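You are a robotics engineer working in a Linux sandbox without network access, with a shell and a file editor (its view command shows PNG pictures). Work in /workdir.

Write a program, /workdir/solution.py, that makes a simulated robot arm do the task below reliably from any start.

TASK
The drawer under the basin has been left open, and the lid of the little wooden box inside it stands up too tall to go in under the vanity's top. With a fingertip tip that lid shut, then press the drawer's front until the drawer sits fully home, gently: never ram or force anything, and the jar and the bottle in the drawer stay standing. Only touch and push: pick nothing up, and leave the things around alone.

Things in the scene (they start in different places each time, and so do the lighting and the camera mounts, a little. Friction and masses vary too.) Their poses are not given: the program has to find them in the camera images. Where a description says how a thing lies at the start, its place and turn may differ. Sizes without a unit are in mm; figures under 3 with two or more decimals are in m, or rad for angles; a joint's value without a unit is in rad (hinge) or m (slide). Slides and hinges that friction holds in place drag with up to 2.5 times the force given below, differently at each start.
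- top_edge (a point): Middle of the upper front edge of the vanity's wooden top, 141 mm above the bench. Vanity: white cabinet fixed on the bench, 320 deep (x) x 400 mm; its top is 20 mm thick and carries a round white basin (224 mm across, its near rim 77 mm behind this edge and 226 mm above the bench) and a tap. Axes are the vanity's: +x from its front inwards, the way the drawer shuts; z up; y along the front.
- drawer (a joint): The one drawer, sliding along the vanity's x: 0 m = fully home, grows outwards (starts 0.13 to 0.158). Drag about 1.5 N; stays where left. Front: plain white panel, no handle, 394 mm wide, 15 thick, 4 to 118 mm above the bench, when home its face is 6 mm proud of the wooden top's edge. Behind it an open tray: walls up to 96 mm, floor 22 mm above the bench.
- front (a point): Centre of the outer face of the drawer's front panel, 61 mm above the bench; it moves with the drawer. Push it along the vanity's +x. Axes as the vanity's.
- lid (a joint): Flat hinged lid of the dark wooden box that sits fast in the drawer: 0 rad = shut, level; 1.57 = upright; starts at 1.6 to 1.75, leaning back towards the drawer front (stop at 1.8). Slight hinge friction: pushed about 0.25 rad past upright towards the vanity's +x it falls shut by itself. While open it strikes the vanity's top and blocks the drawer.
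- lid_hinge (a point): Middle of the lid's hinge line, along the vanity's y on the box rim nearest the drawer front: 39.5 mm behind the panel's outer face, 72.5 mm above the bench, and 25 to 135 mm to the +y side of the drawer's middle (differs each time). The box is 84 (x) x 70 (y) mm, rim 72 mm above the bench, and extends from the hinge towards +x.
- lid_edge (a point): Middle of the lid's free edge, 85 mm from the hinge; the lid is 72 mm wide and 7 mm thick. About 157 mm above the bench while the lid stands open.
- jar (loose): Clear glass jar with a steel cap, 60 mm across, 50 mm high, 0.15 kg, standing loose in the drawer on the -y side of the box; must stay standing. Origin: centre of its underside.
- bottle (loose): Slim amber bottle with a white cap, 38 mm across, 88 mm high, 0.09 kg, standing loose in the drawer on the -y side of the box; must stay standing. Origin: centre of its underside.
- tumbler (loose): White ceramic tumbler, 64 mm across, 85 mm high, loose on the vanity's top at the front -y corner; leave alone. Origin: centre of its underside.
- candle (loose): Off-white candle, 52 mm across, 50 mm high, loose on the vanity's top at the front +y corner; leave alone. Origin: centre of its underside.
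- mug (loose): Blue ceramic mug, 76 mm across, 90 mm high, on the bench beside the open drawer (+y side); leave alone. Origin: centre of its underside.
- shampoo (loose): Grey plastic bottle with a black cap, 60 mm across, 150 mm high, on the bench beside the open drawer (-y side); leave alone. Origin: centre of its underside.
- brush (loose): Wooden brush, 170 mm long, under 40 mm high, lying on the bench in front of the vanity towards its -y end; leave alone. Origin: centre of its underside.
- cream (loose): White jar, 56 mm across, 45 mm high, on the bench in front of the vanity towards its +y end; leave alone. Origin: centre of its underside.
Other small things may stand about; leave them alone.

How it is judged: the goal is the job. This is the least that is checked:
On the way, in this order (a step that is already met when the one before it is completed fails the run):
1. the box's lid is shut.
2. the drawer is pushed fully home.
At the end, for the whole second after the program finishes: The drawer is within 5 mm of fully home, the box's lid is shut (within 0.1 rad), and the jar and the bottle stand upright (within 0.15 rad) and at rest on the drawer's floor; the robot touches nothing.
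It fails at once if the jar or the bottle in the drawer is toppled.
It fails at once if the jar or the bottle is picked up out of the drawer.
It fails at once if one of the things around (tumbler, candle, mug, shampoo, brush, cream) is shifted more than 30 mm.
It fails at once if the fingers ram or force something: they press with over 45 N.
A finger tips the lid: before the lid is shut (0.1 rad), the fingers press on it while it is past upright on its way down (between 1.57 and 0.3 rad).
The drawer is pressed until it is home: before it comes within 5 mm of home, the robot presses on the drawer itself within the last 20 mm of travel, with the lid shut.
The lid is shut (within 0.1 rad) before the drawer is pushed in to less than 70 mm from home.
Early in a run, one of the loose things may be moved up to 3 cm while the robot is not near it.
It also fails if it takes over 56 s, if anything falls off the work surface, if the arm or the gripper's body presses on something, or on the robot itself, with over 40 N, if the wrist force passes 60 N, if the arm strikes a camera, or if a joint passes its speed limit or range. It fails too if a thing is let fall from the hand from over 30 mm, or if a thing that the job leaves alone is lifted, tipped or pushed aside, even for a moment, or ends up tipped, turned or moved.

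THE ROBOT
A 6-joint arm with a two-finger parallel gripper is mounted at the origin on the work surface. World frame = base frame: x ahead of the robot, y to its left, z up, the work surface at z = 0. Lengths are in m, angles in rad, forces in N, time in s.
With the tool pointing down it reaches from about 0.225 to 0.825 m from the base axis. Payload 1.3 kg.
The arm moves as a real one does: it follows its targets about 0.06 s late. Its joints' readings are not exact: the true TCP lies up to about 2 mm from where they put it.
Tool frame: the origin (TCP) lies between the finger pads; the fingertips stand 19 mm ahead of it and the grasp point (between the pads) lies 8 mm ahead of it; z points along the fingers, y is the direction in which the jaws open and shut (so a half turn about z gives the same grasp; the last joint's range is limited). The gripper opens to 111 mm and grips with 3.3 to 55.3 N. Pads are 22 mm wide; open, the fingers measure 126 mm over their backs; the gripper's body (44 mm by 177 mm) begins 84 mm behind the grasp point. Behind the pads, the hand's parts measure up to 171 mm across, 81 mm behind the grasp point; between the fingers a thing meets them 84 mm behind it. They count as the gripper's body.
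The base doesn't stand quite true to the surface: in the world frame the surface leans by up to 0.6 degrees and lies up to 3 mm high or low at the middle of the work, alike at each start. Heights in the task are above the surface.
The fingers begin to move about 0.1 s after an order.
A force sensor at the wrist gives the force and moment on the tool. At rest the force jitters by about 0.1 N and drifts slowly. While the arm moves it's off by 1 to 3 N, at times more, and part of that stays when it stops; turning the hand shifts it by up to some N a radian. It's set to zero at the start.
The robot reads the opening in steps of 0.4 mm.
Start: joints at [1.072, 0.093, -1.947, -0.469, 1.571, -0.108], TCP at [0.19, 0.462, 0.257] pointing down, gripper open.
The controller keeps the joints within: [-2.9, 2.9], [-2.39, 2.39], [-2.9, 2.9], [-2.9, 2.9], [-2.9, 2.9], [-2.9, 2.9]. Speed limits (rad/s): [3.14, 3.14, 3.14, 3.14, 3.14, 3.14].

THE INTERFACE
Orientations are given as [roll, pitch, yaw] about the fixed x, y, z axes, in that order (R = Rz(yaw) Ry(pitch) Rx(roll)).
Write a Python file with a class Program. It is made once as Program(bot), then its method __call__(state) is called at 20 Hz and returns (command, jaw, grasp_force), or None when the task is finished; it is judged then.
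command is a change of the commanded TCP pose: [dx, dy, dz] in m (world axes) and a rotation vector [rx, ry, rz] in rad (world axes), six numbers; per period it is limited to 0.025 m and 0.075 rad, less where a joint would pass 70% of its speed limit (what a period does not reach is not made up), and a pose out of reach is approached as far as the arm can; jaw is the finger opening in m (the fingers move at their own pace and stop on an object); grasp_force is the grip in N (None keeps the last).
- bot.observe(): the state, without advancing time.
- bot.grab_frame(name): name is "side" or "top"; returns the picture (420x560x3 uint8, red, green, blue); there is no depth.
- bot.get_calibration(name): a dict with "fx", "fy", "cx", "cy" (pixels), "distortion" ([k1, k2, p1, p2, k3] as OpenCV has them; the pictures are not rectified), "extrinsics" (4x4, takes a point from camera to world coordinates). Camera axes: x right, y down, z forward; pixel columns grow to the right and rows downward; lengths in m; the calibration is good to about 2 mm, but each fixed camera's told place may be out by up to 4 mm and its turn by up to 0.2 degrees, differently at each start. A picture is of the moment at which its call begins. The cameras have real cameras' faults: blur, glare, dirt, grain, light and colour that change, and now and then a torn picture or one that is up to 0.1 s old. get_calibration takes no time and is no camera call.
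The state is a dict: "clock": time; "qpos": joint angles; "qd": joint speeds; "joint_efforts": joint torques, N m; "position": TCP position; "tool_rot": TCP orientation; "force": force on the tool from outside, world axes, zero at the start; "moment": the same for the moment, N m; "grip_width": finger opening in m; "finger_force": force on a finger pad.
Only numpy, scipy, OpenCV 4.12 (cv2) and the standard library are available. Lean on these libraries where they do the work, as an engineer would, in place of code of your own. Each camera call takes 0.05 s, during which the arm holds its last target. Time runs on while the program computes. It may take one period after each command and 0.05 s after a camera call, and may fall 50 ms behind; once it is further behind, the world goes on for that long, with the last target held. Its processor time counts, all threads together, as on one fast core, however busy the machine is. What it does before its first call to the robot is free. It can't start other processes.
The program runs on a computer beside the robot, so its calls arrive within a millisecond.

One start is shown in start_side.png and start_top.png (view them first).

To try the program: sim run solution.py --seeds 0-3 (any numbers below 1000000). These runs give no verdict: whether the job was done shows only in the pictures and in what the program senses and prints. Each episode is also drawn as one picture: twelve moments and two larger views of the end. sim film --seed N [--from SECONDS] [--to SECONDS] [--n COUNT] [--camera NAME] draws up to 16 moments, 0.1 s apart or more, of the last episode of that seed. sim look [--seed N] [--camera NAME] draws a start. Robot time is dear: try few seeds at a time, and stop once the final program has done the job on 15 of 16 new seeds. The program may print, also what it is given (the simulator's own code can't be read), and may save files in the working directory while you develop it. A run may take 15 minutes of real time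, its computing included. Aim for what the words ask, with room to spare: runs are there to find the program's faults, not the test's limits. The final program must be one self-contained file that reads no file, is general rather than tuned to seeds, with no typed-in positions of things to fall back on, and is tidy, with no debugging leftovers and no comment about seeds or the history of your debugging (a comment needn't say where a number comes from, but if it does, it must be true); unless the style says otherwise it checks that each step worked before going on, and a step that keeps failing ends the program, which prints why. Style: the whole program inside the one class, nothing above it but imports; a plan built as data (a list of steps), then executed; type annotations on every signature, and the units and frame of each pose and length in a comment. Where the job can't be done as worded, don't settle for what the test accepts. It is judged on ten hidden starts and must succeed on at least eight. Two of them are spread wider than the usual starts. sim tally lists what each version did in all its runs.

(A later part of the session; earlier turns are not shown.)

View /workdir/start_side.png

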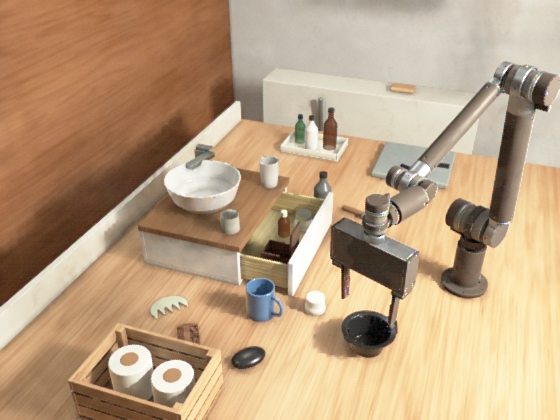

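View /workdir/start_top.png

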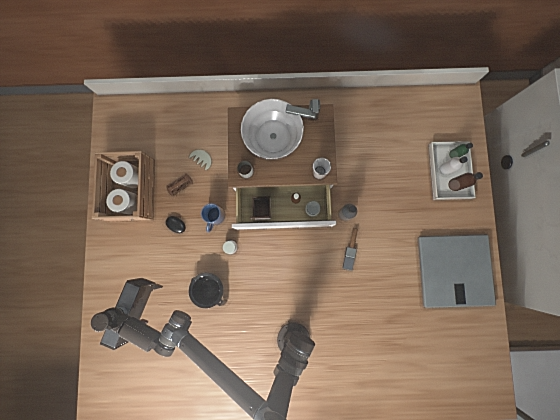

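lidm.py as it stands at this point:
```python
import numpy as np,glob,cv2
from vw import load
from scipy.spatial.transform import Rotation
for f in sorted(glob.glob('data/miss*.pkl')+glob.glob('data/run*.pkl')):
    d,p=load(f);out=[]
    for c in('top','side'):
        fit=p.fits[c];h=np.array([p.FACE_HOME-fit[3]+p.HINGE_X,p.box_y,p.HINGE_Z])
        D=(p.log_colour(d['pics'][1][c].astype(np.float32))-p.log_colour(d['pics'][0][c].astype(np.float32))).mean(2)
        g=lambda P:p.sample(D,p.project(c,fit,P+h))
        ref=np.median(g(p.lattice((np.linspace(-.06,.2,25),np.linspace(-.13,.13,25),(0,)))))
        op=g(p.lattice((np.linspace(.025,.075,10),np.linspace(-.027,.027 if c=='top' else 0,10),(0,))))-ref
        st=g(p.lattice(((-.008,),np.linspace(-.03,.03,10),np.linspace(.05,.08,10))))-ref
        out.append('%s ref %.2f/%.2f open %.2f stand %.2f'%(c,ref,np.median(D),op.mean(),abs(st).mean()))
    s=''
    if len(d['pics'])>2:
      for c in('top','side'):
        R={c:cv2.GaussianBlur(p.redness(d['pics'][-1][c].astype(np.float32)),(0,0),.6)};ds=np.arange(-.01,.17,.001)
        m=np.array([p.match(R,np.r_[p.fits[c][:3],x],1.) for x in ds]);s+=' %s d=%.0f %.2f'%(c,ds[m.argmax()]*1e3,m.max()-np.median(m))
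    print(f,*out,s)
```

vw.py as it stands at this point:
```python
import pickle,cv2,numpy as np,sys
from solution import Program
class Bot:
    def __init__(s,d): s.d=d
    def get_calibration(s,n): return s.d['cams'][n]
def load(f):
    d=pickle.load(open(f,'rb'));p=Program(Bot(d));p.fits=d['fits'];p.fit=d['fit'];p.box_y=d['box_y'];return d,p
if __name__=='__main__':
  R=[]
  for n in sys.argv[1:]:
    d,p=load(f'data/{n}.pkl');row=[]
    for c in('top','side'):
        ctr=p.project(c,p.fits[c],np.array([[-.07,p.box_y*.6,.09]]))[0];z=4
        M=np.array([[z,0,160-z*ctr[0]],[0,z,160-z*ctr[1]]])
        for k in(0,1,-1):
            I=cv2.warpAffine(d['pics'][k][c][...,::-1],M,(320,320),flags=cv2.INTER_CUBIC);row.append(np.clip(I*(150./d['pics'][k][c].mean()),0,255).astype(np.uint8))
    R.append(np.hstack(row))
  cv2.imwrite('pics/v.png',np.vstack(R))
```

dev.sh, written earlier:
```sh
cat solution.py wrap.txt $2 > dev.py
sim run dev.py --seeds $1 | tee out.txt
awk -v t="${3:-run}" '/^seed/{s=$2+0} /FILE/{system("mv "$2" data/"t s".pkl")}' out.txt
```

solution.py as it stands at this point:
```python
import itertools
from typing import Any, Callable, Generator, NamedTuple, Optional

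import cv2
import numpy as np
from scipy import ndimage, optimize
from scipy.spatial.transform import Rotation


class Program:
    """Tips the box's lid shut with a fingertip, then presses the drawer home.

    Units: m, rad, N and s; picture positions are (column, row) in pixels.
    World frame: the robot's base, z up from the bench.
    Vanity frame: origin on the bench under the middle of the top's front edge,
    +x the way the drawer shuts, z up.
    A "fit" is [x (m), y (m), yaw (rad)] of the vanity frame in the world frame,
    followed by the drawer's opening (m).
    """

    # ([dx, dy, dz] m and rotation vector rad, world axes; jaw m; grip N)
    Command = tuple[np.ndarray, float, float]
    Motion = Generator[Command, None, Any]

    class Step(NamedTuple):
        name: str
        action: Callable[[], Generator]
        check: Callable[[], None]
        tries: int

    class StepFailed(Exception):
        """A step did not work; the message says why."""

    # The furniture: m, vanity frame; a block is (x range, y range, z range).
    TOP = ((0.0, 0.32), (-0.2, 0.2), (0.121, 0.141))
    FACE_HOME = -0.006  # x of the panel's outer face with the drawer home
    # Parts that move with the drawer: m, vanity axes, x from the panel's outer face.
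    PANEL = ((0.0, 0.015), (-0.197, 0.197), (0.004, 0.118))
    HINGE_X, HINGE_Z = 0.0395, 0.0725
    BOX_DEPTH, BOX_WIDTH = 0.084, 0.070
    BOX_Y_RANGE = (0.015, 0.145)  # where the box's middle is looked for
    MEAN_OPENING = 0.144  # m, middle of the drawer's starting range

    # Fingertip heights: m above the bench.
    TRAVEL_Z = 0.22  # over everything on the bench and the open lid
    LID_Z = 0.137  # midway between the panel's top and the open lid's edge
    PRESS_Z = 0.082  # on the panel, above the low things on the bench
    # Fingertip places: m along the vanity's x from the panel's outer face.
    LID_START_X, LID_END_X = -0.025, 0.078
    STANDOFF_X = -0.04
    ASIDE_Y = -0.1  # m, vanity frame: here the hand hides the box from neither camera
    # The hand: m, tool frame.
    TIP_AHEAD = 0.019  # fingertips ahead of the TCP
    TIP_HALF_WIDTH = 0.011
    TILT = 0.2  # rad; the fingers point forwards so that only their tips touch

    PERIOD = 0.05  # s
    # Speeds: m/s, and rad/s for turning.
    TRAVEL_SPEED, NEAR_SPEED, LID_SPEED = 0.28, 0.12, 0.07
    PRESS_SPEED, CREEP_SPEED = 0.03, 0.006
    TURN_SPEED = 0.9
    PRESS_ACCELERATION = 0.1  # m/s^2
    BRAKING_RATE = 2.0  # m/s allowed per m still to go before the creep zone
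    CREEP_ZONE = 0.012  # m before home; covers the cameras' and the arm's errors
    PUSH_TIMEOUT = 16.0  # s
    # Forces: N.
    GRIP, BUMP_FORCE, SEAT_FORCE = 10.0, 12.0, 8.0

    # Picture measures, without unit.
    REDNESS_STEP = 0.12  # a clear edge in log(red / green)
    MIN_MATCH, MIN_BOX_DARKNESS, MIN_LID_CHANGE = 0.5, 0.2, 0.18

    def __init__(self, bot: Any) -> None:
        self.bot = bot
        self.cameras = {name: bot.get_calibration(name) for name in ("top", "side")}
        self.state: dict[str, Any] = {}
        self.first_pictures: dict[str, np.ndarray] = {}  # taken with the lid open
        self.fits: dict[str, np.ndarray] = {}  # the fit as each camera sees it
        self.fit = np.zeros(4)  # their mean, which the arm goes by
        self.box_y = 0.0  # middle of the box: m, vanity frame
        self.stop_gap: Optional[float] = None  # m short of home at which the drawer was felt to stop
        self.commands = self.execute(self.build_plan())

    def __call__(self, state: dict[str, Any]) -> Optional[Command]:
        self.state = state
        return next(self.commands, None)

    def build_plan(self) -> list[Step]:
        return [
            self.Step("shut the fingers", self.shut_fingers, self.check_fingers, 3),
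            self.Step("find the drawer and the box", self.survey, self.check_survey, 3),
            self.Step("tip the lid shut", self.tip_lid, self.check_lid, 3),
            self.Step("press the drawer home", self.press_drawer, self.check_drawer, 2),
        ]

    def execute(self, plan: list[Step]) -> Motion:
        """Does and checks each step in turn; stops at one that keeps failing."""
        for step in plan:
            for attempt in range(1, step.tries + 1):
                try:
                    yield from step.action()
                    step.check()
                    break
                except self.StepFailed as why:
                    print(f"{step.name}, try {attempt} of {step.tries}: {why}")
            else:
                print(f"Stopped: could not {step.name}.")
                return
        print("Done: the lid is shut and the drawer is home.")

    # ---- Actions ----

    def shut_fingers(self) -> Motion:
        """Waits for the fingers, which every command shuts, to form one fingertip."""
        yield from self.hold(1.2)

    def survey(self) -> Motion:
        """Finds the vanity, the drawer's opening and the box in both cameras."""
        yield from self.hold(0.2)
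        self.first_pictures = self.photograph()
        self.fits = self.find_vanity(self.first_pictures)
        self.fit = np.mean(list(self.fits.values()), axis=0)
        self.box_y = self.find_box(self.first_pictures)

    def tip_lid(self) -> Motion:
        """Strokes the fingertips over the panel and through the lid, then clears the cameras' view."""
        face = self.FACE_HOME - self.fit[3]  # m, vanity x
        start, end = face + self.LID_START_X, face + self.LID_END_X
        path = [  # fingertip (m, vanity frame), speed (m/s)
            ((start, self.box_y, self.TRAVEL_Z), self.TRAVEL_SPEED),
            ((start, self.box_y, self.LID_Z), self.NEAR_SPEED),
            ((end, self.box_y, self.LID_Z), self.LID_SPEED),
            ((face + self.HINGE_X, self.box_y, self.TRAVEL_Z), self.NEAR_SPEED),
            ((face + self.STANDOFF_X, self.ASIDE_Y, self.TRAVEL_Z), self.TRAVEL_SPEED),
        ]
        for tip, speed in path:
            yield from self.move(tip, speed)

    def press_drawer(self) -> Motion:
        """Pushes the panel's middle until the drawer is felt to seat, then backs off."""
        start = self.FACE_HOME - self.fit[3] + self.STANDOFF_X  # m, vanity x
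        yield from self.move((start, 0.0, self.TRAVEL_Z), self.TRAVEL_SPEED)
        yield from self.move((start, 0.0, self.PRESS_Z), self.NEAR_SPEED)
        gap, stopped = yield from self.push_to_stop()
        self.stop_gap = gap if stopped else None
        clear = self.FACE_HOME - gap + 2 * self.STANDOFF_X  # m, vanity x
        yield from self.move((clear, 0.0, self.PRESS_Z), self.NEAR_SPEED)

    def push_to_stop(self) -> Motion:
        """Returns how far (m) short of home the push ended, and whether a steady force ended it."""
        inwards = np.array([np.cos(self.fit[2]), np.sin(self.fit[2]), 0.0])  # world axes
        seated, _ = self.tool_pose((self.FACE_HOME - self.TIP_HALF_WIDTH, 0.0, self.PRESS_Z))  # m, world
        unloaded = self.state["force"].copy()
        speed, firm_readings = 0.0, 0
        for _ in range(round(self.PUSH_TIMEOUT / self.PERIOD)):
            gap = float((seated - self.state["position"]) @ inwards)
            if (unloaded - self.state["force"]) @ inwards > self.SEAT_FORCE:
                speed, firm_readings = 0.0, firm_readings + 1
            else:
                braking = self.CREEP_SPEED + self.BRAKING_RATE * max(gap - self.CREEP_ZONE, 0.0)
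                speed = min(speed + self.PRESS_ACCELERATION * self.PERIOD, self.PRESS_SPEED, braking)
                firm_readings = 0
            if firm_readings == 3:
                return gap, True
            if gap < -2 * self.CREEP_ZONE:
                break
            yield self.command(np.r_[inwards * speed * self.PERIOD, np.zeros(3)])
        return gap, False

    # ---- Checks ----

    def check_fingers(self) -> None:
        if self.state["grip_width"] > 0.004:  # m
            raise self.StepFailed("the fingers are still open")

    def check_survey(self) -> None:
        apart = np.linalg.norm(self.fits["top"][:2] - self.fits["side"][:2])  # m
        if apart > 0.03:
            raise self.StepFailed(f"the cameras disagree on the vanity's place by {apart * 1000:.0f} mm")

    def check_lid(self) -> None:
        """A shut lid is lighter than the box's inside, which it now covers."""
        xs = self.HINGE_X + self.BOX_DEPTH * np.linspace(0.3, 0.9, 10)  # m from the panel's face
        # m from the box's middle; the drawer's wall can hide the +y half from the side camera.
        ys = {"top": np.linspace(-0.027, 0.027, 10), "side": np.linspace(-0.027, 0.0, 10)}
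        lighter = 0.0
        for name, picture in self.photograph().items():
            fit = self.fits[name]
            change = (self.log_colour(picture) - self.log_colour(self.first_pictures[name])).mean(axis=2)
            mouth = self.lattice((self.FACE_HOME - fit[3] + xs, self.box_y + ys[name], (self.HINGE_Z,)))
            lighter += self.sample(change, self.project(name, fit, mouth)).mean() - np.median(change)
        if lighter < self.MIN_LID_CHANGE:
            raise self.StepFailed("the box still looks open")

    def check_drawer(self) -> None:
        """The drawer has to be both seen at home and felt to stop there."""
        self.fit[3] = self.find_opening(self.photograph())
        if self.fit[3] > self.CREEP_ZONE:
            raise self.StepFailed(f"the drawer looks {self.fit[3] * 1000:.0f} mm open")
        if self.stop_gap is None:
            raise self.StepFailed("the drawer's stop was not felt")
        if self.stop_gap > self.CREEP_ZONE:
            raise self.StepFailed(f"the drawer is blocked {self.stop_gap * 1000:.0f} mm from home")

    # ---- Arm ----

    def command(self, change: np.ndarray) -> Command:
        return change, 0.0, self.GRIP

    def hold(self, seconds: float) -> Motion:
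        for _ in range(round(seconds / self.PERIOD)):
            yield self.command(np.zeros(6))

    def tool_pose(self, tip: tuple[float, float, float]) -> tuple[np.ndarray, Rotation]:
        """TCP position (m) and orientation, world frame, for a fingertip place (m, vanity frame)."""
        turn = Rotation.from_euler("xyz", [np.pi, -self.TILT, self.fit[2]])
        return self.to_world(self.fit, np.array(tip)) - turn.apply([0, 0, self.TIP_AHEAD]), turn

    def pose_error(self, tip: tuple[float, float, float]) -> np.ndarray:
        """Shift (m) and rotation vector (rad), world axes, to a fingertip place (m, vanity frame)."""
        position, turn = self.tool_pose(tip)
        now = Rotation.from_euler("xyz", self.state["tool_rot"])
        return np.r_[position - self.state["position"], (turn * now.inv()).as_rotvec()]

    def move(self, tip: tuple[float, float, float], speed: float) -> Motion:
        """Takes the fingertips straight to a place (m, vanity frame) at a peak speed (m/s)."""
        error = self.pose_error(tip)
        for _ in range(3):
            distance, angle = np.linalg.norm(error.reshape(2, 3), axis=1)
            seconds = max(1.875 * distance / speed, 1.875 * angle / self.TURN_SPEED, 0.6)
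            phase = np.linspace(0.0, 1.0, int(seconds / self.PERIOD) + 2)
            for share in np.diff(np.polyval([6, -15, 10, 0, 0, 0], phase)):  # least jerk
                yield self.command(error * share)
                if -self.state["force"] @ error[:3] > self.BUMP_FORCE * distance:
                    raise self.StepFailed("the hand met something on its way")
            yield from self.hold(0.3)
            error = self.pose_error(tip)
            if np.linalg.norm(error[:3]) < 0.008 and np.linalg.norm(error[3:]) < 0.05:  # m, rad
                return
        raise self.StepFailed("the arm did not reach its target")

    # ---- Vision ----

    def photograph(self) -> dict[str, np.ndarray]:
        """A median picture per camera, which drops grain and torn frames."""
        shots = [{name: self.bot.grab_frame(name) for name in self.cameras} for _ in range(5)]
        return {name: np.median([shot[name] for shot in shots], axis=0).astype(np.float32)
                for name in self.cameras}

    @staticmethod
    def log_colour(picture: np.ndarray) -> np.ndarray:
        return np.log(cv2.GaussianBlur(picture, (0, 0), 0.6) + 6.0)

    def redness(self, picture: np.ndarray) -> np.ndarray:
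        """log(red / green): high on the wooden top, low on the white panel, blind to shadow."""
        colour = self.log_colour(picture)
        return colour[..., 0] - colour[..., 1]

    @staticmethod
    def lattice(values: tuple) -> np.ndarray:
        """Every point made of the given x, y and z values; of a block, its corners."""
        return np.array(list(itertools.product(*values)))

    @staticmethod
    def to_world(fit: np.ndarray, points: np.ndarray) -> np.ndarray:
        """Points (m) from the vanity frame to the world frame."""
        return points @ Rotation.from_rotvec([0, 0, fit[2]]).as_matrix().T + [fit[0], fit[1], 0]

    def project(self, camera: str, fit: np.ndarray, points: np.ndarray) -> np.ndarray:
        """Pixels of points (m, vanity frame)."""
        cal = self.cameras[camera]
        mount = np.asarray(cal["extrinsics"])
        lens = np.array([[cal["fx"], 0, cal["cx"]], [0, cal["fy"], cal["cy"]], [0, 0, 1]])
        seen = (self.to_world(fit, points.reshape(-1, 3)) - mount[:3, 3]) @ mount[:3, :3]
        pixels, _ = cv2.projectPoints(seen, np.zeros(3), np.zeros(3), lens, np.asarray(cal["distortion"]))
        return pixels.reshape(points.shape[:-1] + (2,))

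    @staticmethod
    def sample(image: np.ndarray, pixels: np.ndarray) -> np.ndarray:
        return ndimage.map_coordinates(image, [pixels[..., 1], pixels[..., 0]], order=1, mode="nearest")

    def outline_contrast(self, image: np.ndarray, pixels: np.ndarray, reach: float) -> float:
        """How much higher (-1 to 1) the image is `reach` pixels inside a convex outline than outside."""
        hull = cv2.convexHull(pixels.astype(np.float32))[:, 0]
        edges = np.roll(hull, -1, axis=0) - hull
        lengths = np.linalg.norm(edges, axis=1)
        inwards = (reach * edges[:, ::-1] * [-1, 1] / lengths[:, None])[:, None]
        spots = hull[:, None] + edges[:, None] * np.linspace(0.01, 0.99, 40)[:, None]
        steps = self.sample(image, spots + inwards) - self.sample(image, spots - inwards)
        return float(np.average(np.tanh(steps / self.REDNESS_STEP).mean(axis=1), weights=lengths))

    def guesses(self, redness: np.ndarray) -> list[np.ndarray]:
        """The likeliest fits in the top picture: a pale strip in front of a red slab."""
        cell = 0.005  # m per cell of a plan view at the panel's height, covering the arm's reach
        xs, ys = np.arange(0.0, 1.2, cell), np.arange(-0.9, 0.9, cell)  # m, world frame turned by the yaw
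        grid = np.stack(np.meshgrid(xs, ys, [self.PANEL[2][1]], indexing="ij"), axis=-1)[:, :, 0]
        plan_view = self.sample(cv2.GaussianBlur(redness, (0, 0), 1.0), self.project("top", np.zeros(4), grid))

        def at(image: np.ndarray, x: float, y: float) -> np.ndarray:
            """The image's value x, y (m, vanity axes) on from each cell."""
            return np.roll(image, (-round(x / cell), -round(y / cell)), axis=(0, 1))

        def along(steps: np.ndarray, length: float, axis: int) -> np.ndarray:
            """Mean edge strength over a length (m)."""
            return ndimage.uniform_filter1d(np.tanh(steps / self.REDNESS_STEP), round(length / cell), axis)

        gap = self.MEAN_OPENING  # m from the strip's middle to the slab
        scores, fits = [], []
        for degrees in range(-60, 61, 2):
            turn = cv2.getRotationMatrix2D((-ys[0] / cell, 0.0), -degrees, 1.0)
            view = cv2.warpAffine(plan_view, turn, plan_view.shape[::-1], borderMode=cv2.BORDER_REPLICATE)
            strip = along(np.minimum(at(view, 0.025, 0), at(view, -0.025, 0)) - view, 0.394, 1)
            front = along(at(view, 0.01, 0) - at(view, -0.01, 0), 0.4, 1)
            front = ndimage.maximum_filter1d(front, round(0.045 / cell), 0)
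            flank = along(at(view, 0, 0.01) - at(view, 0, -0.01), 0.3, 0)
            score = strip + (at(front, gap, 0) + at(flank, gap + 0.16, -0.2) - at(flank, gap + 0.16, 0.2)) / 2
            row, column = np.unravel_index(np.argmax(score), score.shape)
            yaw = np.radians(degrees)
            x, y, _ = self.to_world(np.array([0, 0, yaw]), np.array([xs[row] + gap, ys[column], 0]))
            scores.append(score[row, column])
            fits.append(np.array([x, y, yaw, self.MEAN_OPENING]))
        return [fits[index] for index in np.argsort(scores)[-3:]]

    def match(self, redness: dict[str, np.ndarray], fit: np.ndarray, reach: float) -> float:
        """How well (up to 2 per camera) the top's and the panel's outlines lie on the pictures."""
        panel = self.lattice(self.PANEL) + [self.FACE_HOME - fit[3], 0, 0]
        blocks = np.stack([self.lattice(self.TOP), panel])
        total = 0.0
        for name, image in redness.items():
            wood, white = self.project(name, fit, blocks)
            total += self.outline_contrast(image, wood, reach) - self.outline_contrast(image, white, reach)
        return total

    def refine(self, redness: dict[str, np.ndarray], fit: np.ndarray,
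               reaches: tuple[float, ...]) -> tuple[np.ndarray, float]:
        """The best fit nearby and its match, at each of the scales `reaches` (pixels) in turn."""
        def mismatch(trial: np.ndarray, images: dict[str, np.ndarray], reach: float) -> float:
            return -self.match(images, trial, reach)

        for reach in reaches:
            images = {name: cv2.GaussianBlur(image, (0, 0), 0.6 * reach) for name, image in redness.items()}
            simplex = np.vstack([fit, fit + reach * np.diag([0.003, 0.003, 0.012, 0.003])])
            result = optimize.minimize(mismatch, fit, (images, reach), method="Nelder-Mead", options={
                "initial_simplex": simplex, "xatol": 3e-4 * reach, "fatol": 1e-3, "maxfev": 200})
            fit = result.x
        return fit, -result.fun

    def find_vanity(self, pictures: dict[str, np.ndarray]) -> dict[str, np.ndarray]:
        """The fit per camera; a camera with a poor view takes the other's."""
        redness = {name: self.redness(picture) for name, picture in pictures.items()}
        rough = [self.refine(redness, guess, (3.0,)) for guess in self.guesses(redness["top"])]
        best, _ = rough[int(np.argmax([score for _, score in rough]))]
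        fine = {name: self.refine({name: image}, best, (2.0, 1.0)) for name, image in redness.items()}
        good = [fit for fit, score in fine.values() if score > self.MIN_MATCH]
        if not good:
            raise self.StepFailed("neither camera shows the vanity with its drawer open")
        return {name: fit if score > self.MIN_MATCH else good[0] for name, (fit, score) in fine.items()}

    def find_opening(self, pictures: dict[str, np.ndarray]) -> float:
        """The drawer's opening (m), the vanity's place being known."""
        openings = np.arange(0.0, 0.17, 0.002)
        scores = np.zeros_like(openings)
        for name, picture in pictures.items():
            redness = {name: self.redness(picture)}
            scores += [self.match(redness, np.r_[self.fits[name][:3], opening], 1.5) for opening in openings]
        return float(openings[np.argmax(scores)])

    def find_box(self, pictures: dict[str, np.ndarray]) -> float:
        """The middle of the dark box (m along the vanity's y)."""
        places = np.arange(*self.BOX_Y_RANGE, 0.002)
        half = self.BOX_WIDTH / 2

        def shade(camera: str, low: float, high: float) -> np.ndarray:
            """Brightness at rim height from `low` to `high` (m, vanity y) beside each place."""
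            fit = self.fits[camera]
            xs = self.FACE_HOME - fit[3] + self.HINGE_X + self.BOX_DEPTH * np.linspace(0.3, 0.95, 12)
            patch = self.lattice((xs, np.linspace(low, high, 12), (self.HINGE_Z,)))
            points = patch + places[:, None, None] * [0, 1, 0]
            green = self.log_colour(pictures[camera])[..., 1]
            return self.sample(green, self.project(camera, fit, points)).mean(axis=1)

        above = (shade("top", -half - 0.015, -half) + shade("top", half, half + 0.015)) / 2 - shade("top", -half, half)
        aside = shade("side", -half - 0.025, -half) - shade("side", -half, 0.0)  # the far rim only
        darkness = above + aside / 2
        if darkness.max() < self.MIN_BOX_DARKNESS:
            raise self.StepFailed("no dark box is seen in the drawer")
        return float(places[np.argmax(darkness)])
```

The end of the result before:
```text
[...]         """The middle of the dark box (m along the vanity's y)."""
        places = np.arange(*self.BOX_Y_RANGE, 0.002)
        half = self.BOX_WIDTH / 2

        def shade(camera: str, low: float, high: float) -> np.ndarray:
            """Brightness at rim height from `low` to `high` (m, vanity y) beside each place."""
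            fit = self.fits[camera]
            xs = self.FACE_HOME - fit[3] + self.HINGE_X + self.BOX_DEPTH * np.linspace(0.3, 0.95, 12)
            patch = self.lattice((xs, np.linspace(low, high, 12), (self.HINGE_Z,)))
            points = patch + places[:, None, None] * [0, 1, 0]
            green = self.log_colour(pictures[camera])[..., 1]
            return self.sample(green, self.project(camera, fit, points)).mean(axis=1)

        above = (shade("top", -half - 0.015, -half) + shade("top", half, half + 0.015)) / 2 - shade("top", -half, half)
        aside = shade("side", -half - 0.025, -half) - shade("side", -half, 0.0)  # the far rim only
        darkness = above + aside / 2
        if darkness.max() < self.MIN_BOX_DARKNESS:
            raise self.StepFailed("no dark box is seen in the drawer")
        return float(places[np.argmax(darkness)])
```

```bash
cd /workdir; bash dev.sh 100-103 | grep -v picture; python3 lidm.py | grep -E 'run(8|10[0-3])'; python3 vw.py run8 run100 run101 run102 run103; python3 - <<'E'
import numpy as np
from vw import load
for n in (8,100,101,102,103):
    d,p=load(f'data/run{n}.pkl');L=d['log'];f=np.mean(list(p.fits.values()),0)
    c,s=np.cos(f[2]),np.sin(f[2]);x=(L[:,1]-f[0])*c+(L[:,2]-f[1])*s+.0038+.006+f[3];z=L[:,3]-.0186
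    m=(L[:,0]<12)&(x>-.015)&(x<.05)&(z<.15)
    print(n,'stroke tip z',z[m].min().round(4),z[m].max().round(4),'force swing',np.ptp(L[m,4:7],axis=0).round(1),'max|q|',abs(L[:,7:13]).max(0).round(2))
E
```

View /workdir/pics/v.png

```text
seed 100: ran (28.96 s, 0.46 s of it while the program computed)
  peaks (forces smoothed over 0.04 s; joint_speed as a share of its limit): {'wrist_N': 11.9, 'joint_speed': 0.23}
  printed:
    Done: the lid is shut and the drawer is home.
    FILE data/r1799217770590613044.pkl [0.588 0.17  0.023 0.004] 0.095 0.0006135022667624434
seed 101: ran (28.91 s, 0.26 s of it while the program computed)
  peaks (forces smoothed over 0.04 s; joint_speed as a share of its limit): {'wrist_N': 10.95, 'joint_speed': 0.22}
  printed:
    Done: the lid is shut and the drawer is home.
    FILE data/r1799217771835675865.pkl [ 0.602 -0.134 -0.436  0.   ] 0.135 0.002967408073050216
seed 102: ran (28.47 s, 0.42 s of it while the program computed)
  peaks (forces smoothed over 0.04 s; joint_speed as a share of its limit): {'wrist_N': 10.86, 'joint_speed': 0.21}
  printed:
    Done: the lid is shut and the drawer is home.
    FILE data/r1799217771434376354.pkl [ 0.641  0.129 -0.085  0.002] 0.077 0.0021501965759812306
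seed 103: ran (30.19 s, 0.29 s of it while the program computed)
  peaks (forces smoothed over 0.04 s; joint_speed as a share of its limit): {'wrist_N': 11.01, 'joint_speed': 0.25}
  printed:
    Done: the lid is shut and the drawer is home.
    FILE data/r1799217773556283340.pkl [ 0.68  -0.057  0.121  0.002] 0.037 -0.001831218367076209
4 run
data/run100.pkl top ref -0.03/0.02 open 0.65 stand 0.26 side ref -0.02/0.00 open 0.90 stand 0.08  top d=6 0.57 side d=2 0.32
data/run101.pkl top ref -0.09/-0.02 open 0.26 stand 0.32 side ref -0.06/-0.01 open 0.43 stand 0.34  top d=1 0.54 side d=-0 0.33
data/run102.pkl top ref -0.06/-0.03 open 0.40 stand 0.33 side ref -0.03/0.00 open 0.66 stand 0.14  top d=4 0.50 side d=2 0.43
data/run103.pkl top ref -0.02/-0.02 open 0.50 stand 0.28 side ref -0.00/-0.01 open 0.74 stand 0.14  top d=1 0.61 side d=1 0.51
data/run8.pkl top ref -0.01/0.01 open 0.79 stand 0.54 side ref -0.00/0.00 open 0.80 stand 0.19  top d=-2 0.63 side d=-2 0.41
8 stroke tip z 0.1366 0.137 force swing [1.8 1.9 2. ] max|q| [1.07 0.68 2.34 1.38 1.64 0.34]
100 stroke tip z 0.1364 0.137 force swing [1.5 1.6 1.6] max|q| [1.07 0.55 2.55 1.49 1.57 0.49]
101 stroke tip z 0.1364 0.137 force swing [2.1 1.3 2.2] max|q| [1.07 0.55 2.49 1.46 1.58 0.49]
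102 stroke tip z 0.1364 0.137 force swing [1.9 1.4 1.9] max|q| [1.07 0.61 2.4  1.4  1.57 0.46]
103 stroke tip z 0.1366 0.1369 force swing [2.6 1.7 2.4] max|q| [1.07 0.66 2.35 1.36 1.69 0.61]
```

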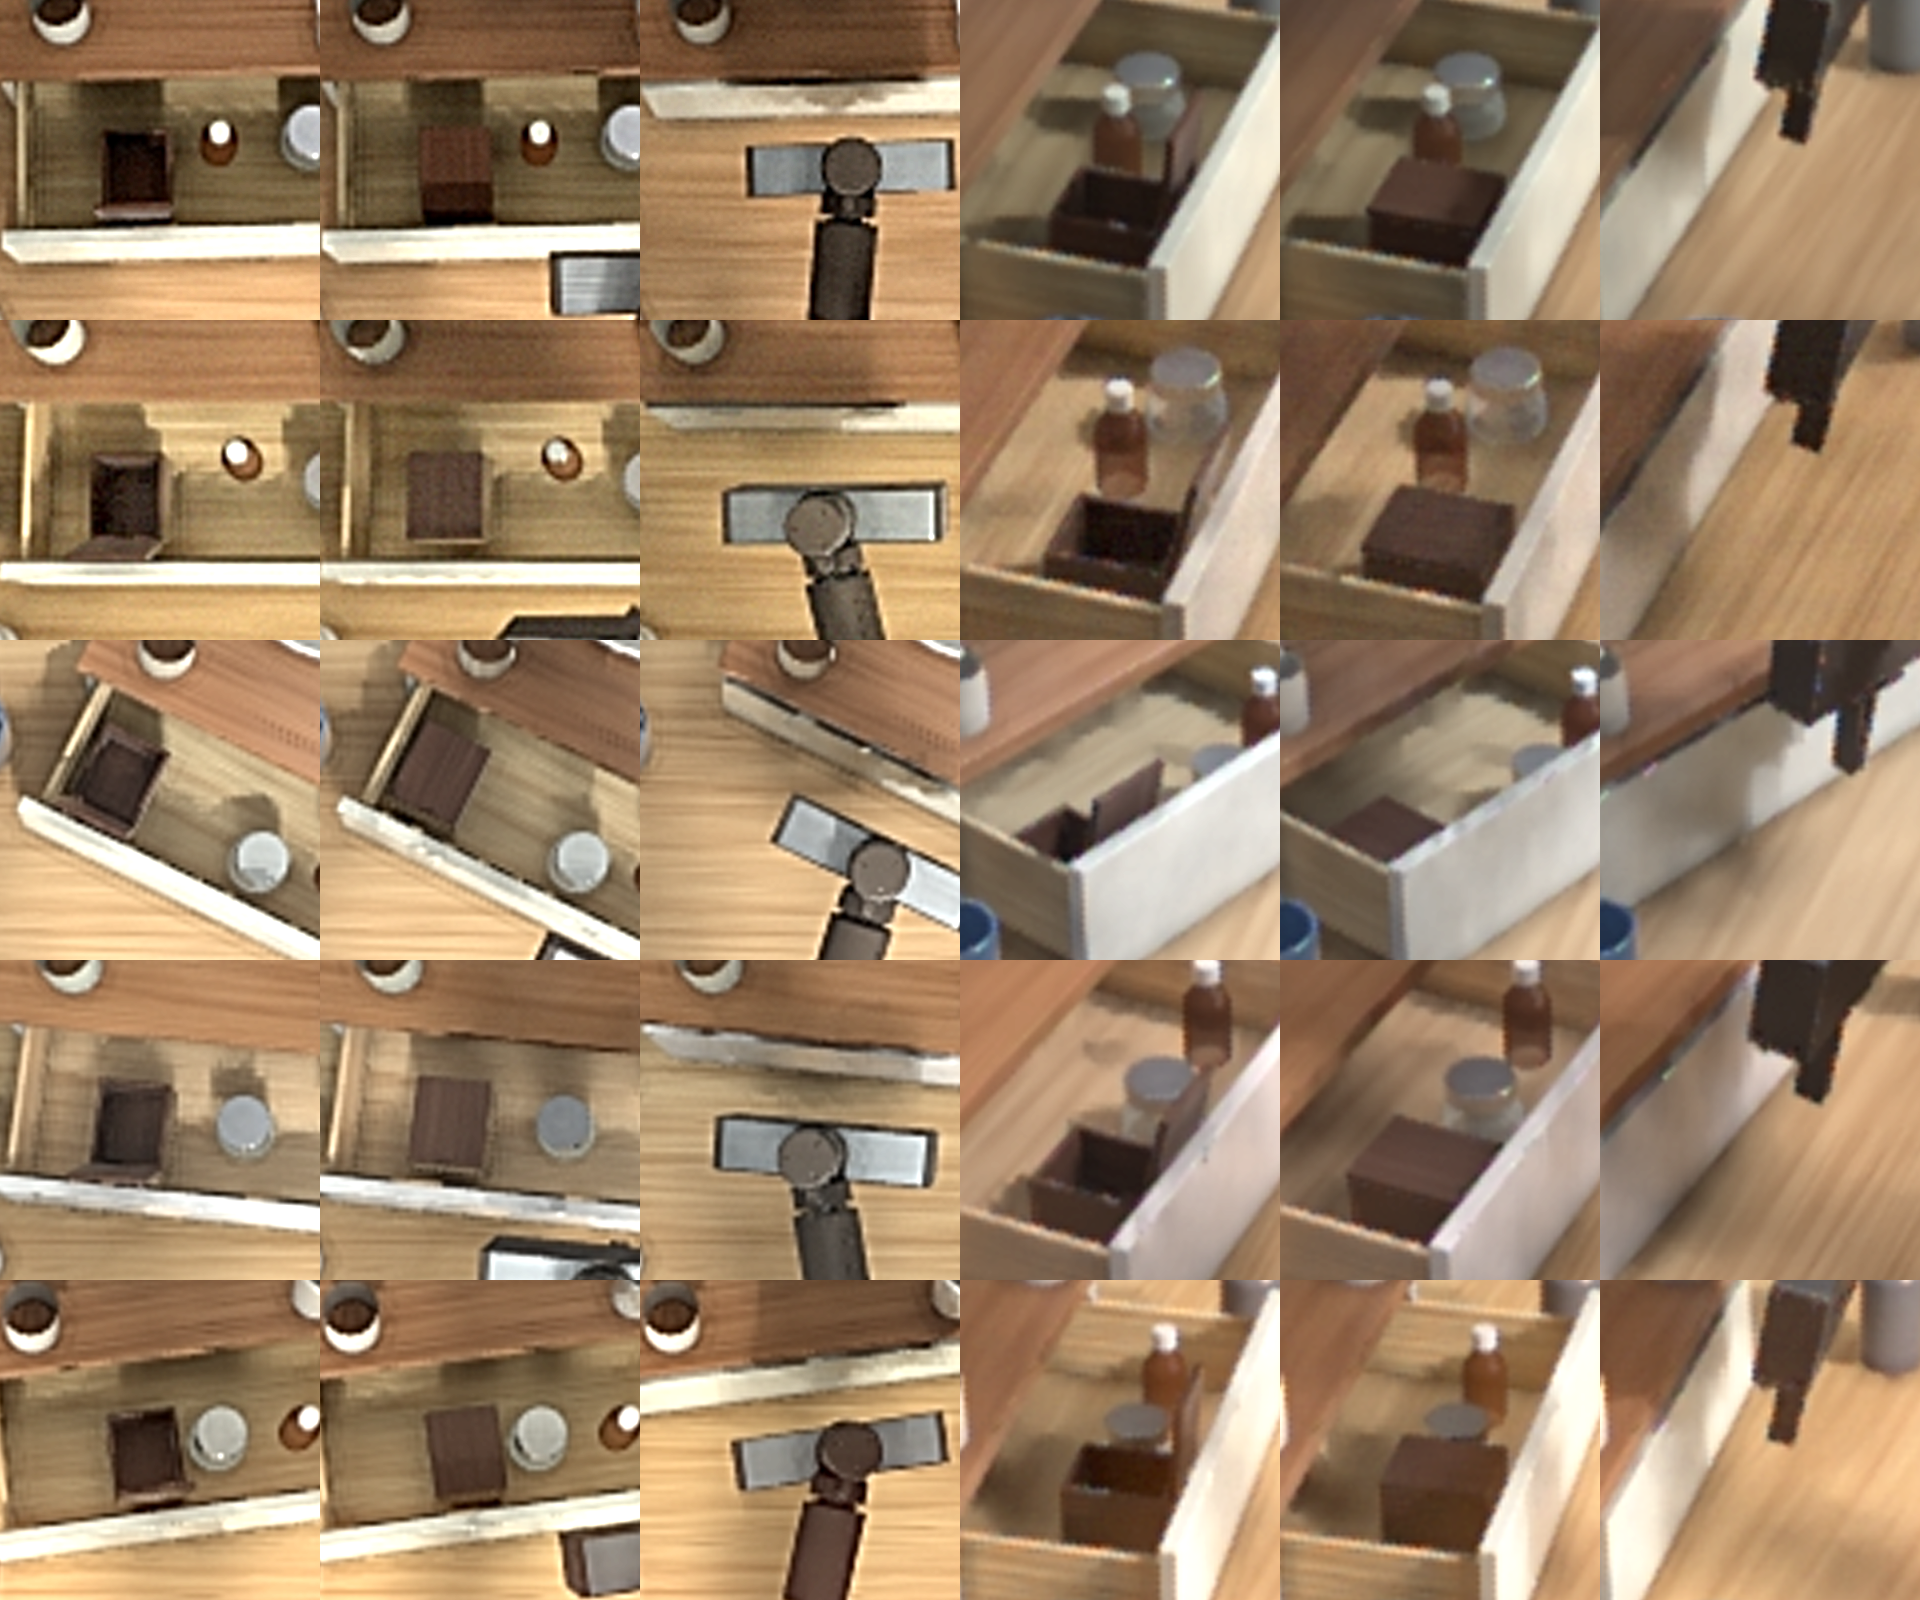

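```bash
cd /workdir; sed -i 's/TRAVEL_Z = 0.22  # over everything on the bench and the open lid/TRAVEL_Z = 0.22  # over the open lid and the things beside the drawer/' solution.py; sim run solution.py --seeds 200-203; sim run solution.py --seeds 204-207
```

```bash
cd /workdir; python3 - <<'E'
import numpy as np
from vw import load
for n in (8,9,10,11,100,101,102,103):
    d,p=load(f'data/run{n}.pkl');L=d['log'];f=np.mean(list(p.fits.values()),0)
    u=np.array([np.cos(f[2]),np.sin(f[2])]);L=L[L[:,3]<.105];x=L[:,1:3]@u;k=x.argmax();F=-L[:k,4:6]@u;x=x[:k+1]
    m=np.where(x[:k]<x[0]+.08)[0];j=min(range(5,len(m)-5),key=lambda j:F[m[:j]].var()*j+F[m[j:]].var()*(len(m)-j))
    print(n,'felt travel %.1f  seen opening %.1f (side %.1f) drag %.1f'%((x[k]-(x[j]+x[j-1])/2)*1e3,f[3]*1e3,p.fits['side'][3]*1e3,F[m[j:]].mean()-F[m[:j]].mean()))
E
```

```text
seed 200: ran (29.53 s, 0.58 s of it while the program computed)
  peaks (forces smoothed over 0.04 s; joint_speed as a share of its limit): {'wrist_N': 10.91, 'joint_speed': 0.27}
  printed:
    Done: the lid is shut and the drawer is home.
seed 201: ran (29.38 s, 0.38 s of it while the program computed)
  peaks (forces smoothed over 0.04 s; joint_speed as a share of its limit): {'wrist_N': 11.08, 'joint_speed': 0.23}
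  printed:
    Done: the lid is shut and the drawer is home.
seed 202: ran (30.32 s, 0.57 s of it while the program computed)
  peaks (forces smoothed over 0.04 s; joint_speed as a share of its limit): {'wrist_N': 10.09, 'joint_speed': 0.21}
  printed:
    Done: the lid is shut and the drawer is home.
seed 203: ran (29.93 s, 0.33 s of it while the program computed)
  peaks (forces smoothed over 0.04 s; joint_speed as a share of its limit): {'wrist_N': 11.73, 'joint_speed': 0.24}
  printed:
    Done: the lid is shut and the drawer is home.
seed 200 drawn, picture: /workdir/pics/film_34_200.png
seed 201 drawn, picture: /workdir/pics/film_34_201.png
seed 202 drawn, picture: /workdir/pics/film_34_202.png
seed 203 drawn, picture: /workdir/pics/film_34_203.png
4 run
seed 204: ran (29.11 s, 0.46 s of it while the program computed)
  peaks (forces smoothed over 0.04 s; joint_speed as a share of its limit): {'wrist_N': 11.6, 'joint_speed': 0.27}
  printed:
    Done: the lid is shut and the drawer is home.
seed 205: ran (28.86 s, 0.31 s of it while the program computed)
  peaks (forces smoothed over 0.04 s; joint_speed as a share of its limit): {'wrist_N': 11.35, 'joint_speed': 0.25}
  printed:
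    Done: the lid is shut and the drawer is home.
seed 206: ran (29.27 s, 0.37 s of it while the program computed)
  peaks (forces smoothed over 0.04 s; joint_speed as a share of its limit): {'wrist_N': 9.53, 'joint_speed': 0.28}
  printed:
    Done: the lid is shut and the drawer is home.
seed 207: ran (29.96 s, 0.66 s of it while the program computed)
  peaks (forces smoothed over 0.04 s; joint_speed as a share of its limit): {'wrist_N': 10.53, 'joint_speed': 0.25}
  printed:
    Done: the lid is shut and the drawer is home.
seed 204 drawn, picture: /workdir/pics/film_38_204.png
seed 205 drawn, picture: /workdir/pics/film_38_205.png
seed 206 drawn, picture: /workdir/pics/film_38_206.png
seed 207 drawn, picture: /workdir/pics/film_38_207.png
4 run
```

```text
8 felt travel 155.1  seen opening 150.5 (side 150.6) drag 3.3
9 felt travel 149.6  seen opening 149.7 (side 145.7) drag 2.4
10 felt travel 145.1  seen opening 142.7 (side 144.8) drag 3.3
11 felt travel 134.1  seen opening 133.9 (side 134.7) drag 2.4
100 felt travel 157.5  seen opening 157.3 (side 156.3) drag 2.1
101 felt travel 138.3  seen opening 135.8 (side 136.1) drag 2.5
102 felt travel 149.5  seen opening 148.4 (side 148.9) drag 2.7
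103 felt travel 154.6  seen opening 151.8 (side 152.0) drag 2.3
```

```bash
cd /workdir; sim run solution.py --seeds 208-211 | grep -v drawn; sim run solution.py --seeds 212-215 | grep -v drawn; sim tally; python3 - <<'E'
import cv2,glob,numpy as np
T=[]
for n in range(200,216):
    I=cv2.imread(glob.glob(f'pics/film_*_{n}.png')[0])
    def cell(k): r,c=divmod(k,4);return cv2.resize(I[r*225+50:r*225+190,c*300+50:c*300+190],(300,300),interpolation=cv2.INTER_CUBIC)
    t=np.hstack([cell(6),cell(8),I[775:1075,80:380]]);cv2.putText(t,str(n),(4,18),0,.6,(0,0,255),2);T.append(t)
for k in(0,1): cv2.imwrite(f'pics/fin{k}.png',np.vstack([np.hstack(T[i:i+2]) for i in range(8*k,8*k+8,2)]))
E
```

View /workdir/pics/fin0.png

View /workdir/pics/fin1.png

```text
seed 208: ran (28.93 s, 0.33 s of it while the program computed)
  peaks (forces smoothed over 0.04 s; joint_speed as a share of its limit): {'wrist_N': 11.12, 'joint_speed': 0.23}
  printed:
    Done: the lid is shut and the drawer is home.
seed 209: ran (28.53 s, 0.53 s of it while the program computed)
  peaks (forces smoothed over 0.04 s; joint_speed as a share of its limit): {'wrist_N': 10.54, 'joint_speed': 0.28}
  printed:
    Done: the lid is shut and the drawer is home.
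seed 210: ran (28.7 s, 0.3 s of it while the program computed)
  peaks (forces smoothed over 0.04 s; joint_speed as a share of its limit): {'wrist_N': 11.34, 'joint_speed': 0.27}
  printed:
    Done: the lid is shut and the drawer is home.
seed 211: ran (30.16 s, 0.46 s of it while the program computed)
  peaks (forces smoothed over 0.04 s; joint_speed as a share of its limit): {'wrist_N': 10.98, 'joint_speed': 0.22}
  printed:
    Done: the lid is shut and the drawer is home.
4 run
seed 212: ran (31.13 s, 0.53 s of it while the program computed)
  peaks (forces smoothed over 0.04 s; joint_speed as a share of its limit): {'wrist_N': 10.95, 'joint_speed': 0.25}
  printed:
    Done: the lid is shut and the drawer is home.
seed 213: ran (29.8 s, 0.5 s of it while the program computed)
  peaks (forces smoothed over 0.04 s; joint_speed as a share of its limit): {'wrist_N': 12.07, 'joint_speed': 0.27}
  printed:
    Done: the lid is shut and the drawer is home.
seed 214: ran (29.87 s, 0.38 s of it while the program computed)
  peaks (forces smoothed over 0.04 s; joint_speed as a share of its limit): {'wrist_N': 11.91, 'joint_speed': 0.23}
  printed:
    Done: the lid is shut and the drawer is home.
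seed 215: ran (29.89 s, 0.39 s of it while the program computed)
  peaks (forces smoothed over 0.04 s; joint_speed as a share of its limit): {'wrist_N': 9.97, 'joint_speed': 0.27}
  printed:
    Done: the lid is shut and the drawer is home.
4 run
version 1, cap.py: 2 runs, on seeds 0-1; peak wrist force 0 N, highest fall 0 mm, largest shift of a thing to be left alone 0 mm
version 2, cap.py: 14 runs, on seeds 2-15; peak wrist force 0 N, highest fall 0 mm, largest shift of a thing to be left alone 0 mm
version 3, dev.py: 2 runs, on seeds 0-1; peak wrist force 12 N, highest fall 0 mm, largest shift of a thing to be left alone 0 mm
version 4, dev.py: 3 runs, on seeds 9-11; peak wrist force 13 N, highest fall 0 mm, largest shift of a thing to be left alone 0 mm
version 5, dev.py: 3 runs, on seeds 2-4; peak wrist force 2 N, highest fall 0 mm, largest shift of a thing to be left alone 0 mm
version 6, dev.py: 1 runs, on seeds 4; peak wrist force 9 N, highest fall 0 mm, largest shift of a thing to be left alone 0 mm
version 7, dev.py: 5 runs, on seeds 8,100-103; peak wrist force 12 N, highest fall 0 mm, largest shift of a thing to be left alone 0 mm
version 8, solution.py as it stands: 16 runs, on seeds 200-215; peak wrist force 12 N, highest fall 0 mm, largest shift of a thing to be left alone 0 mm
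```

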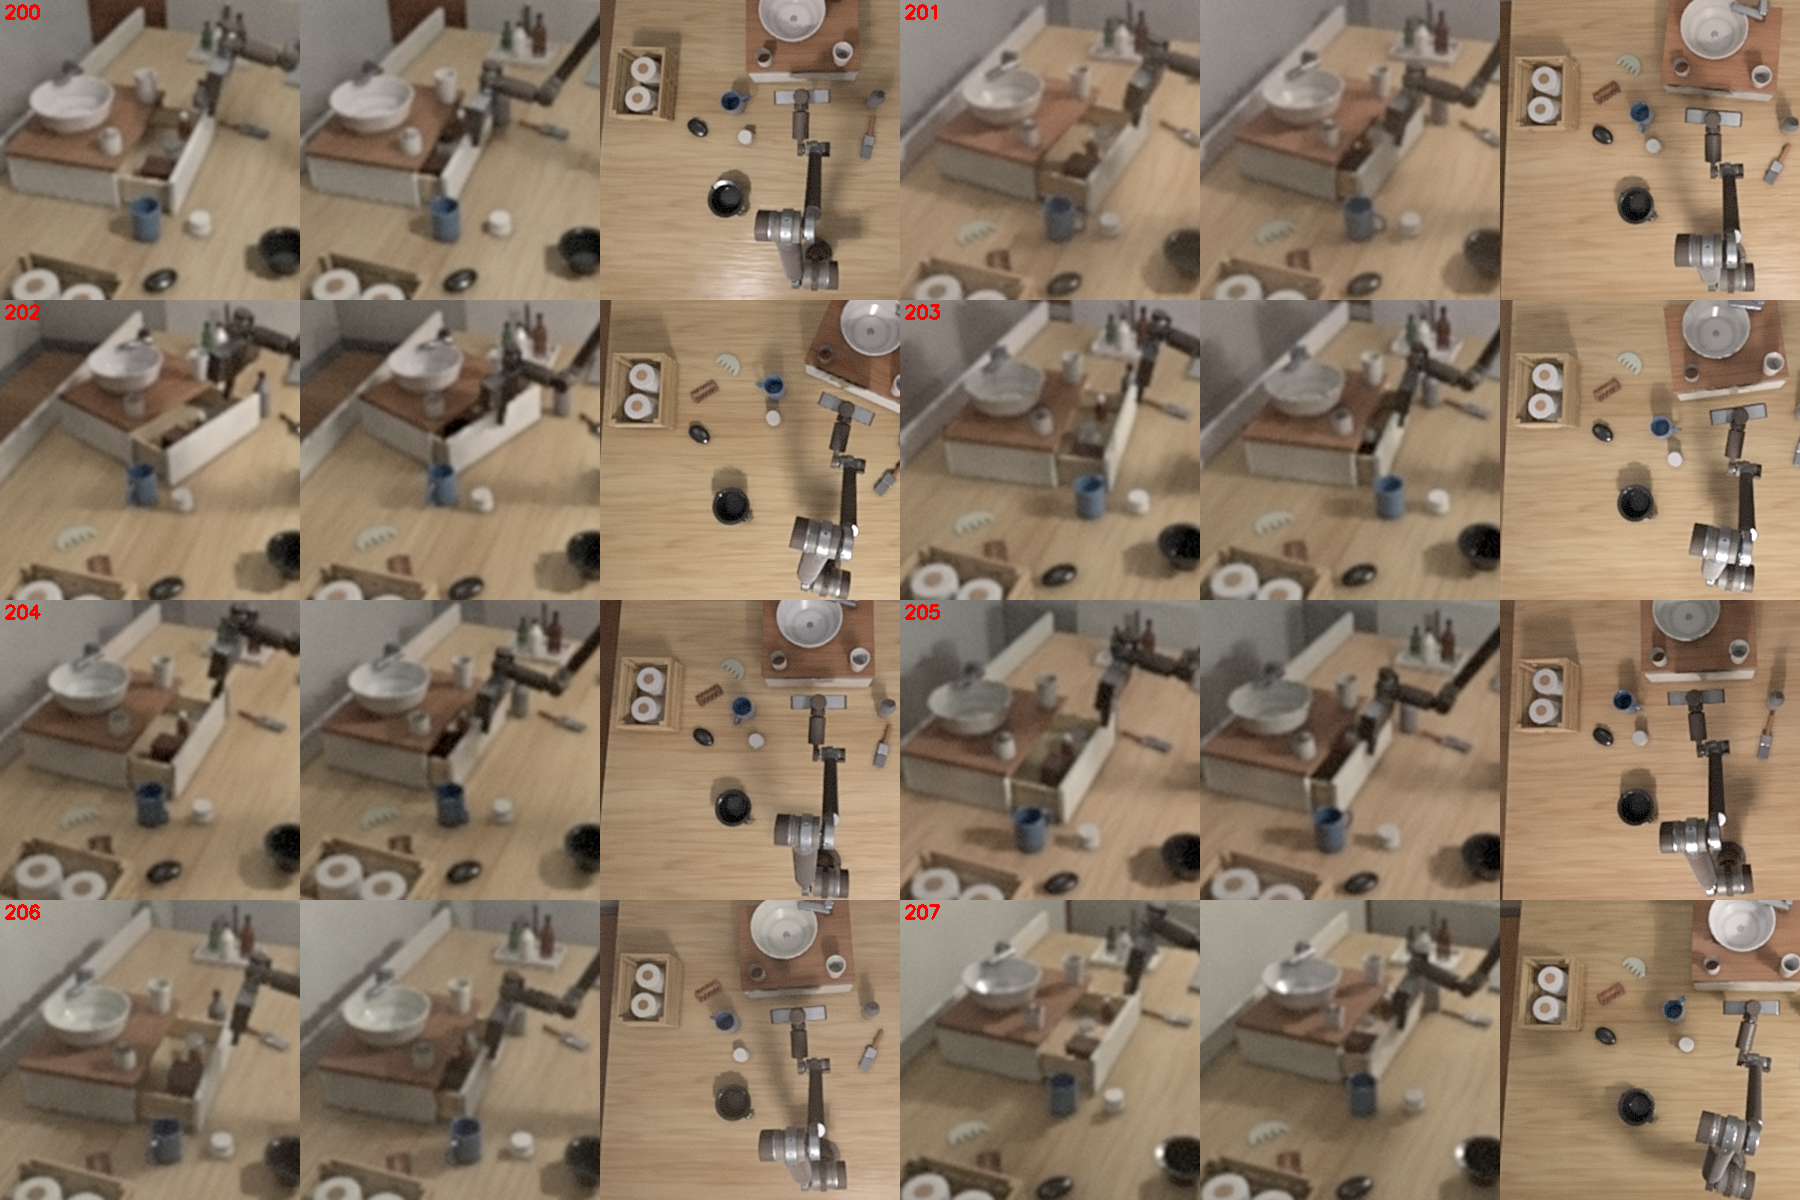

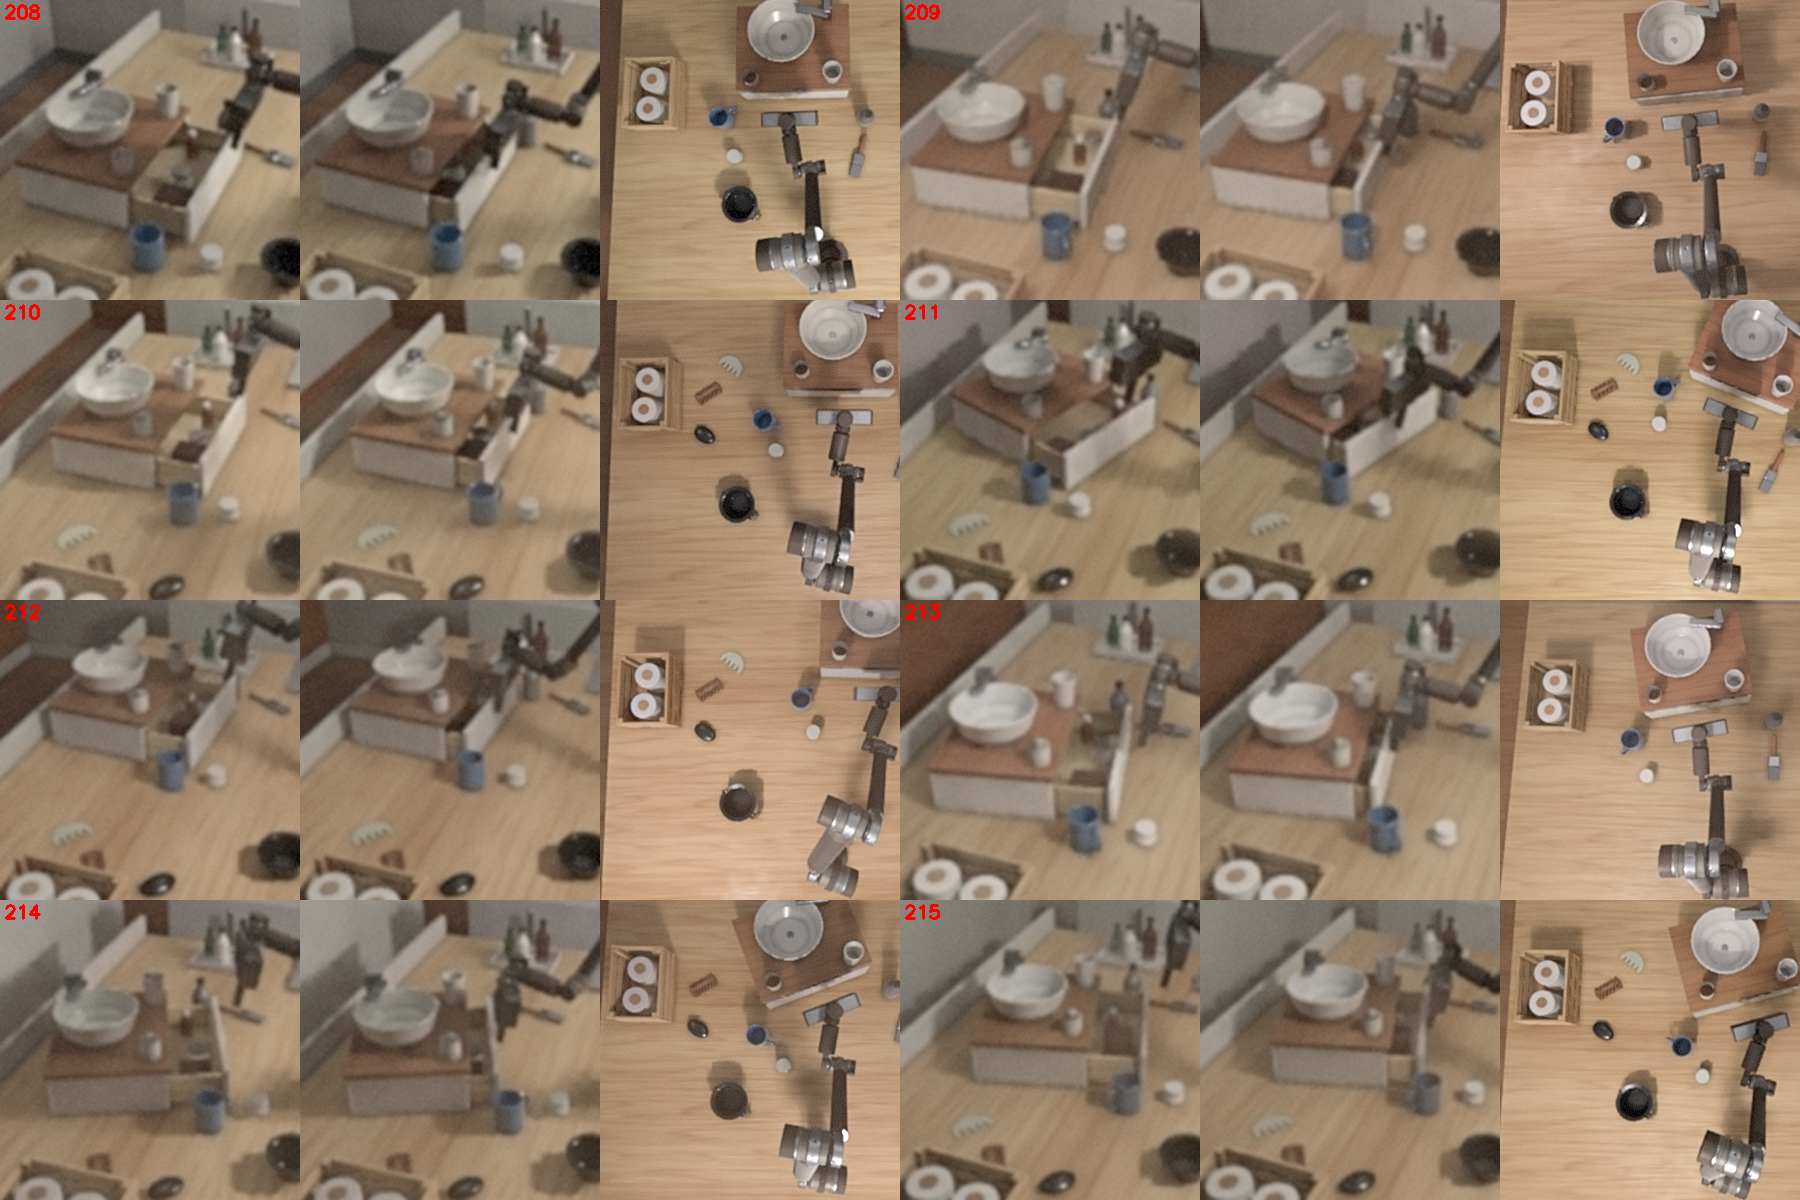

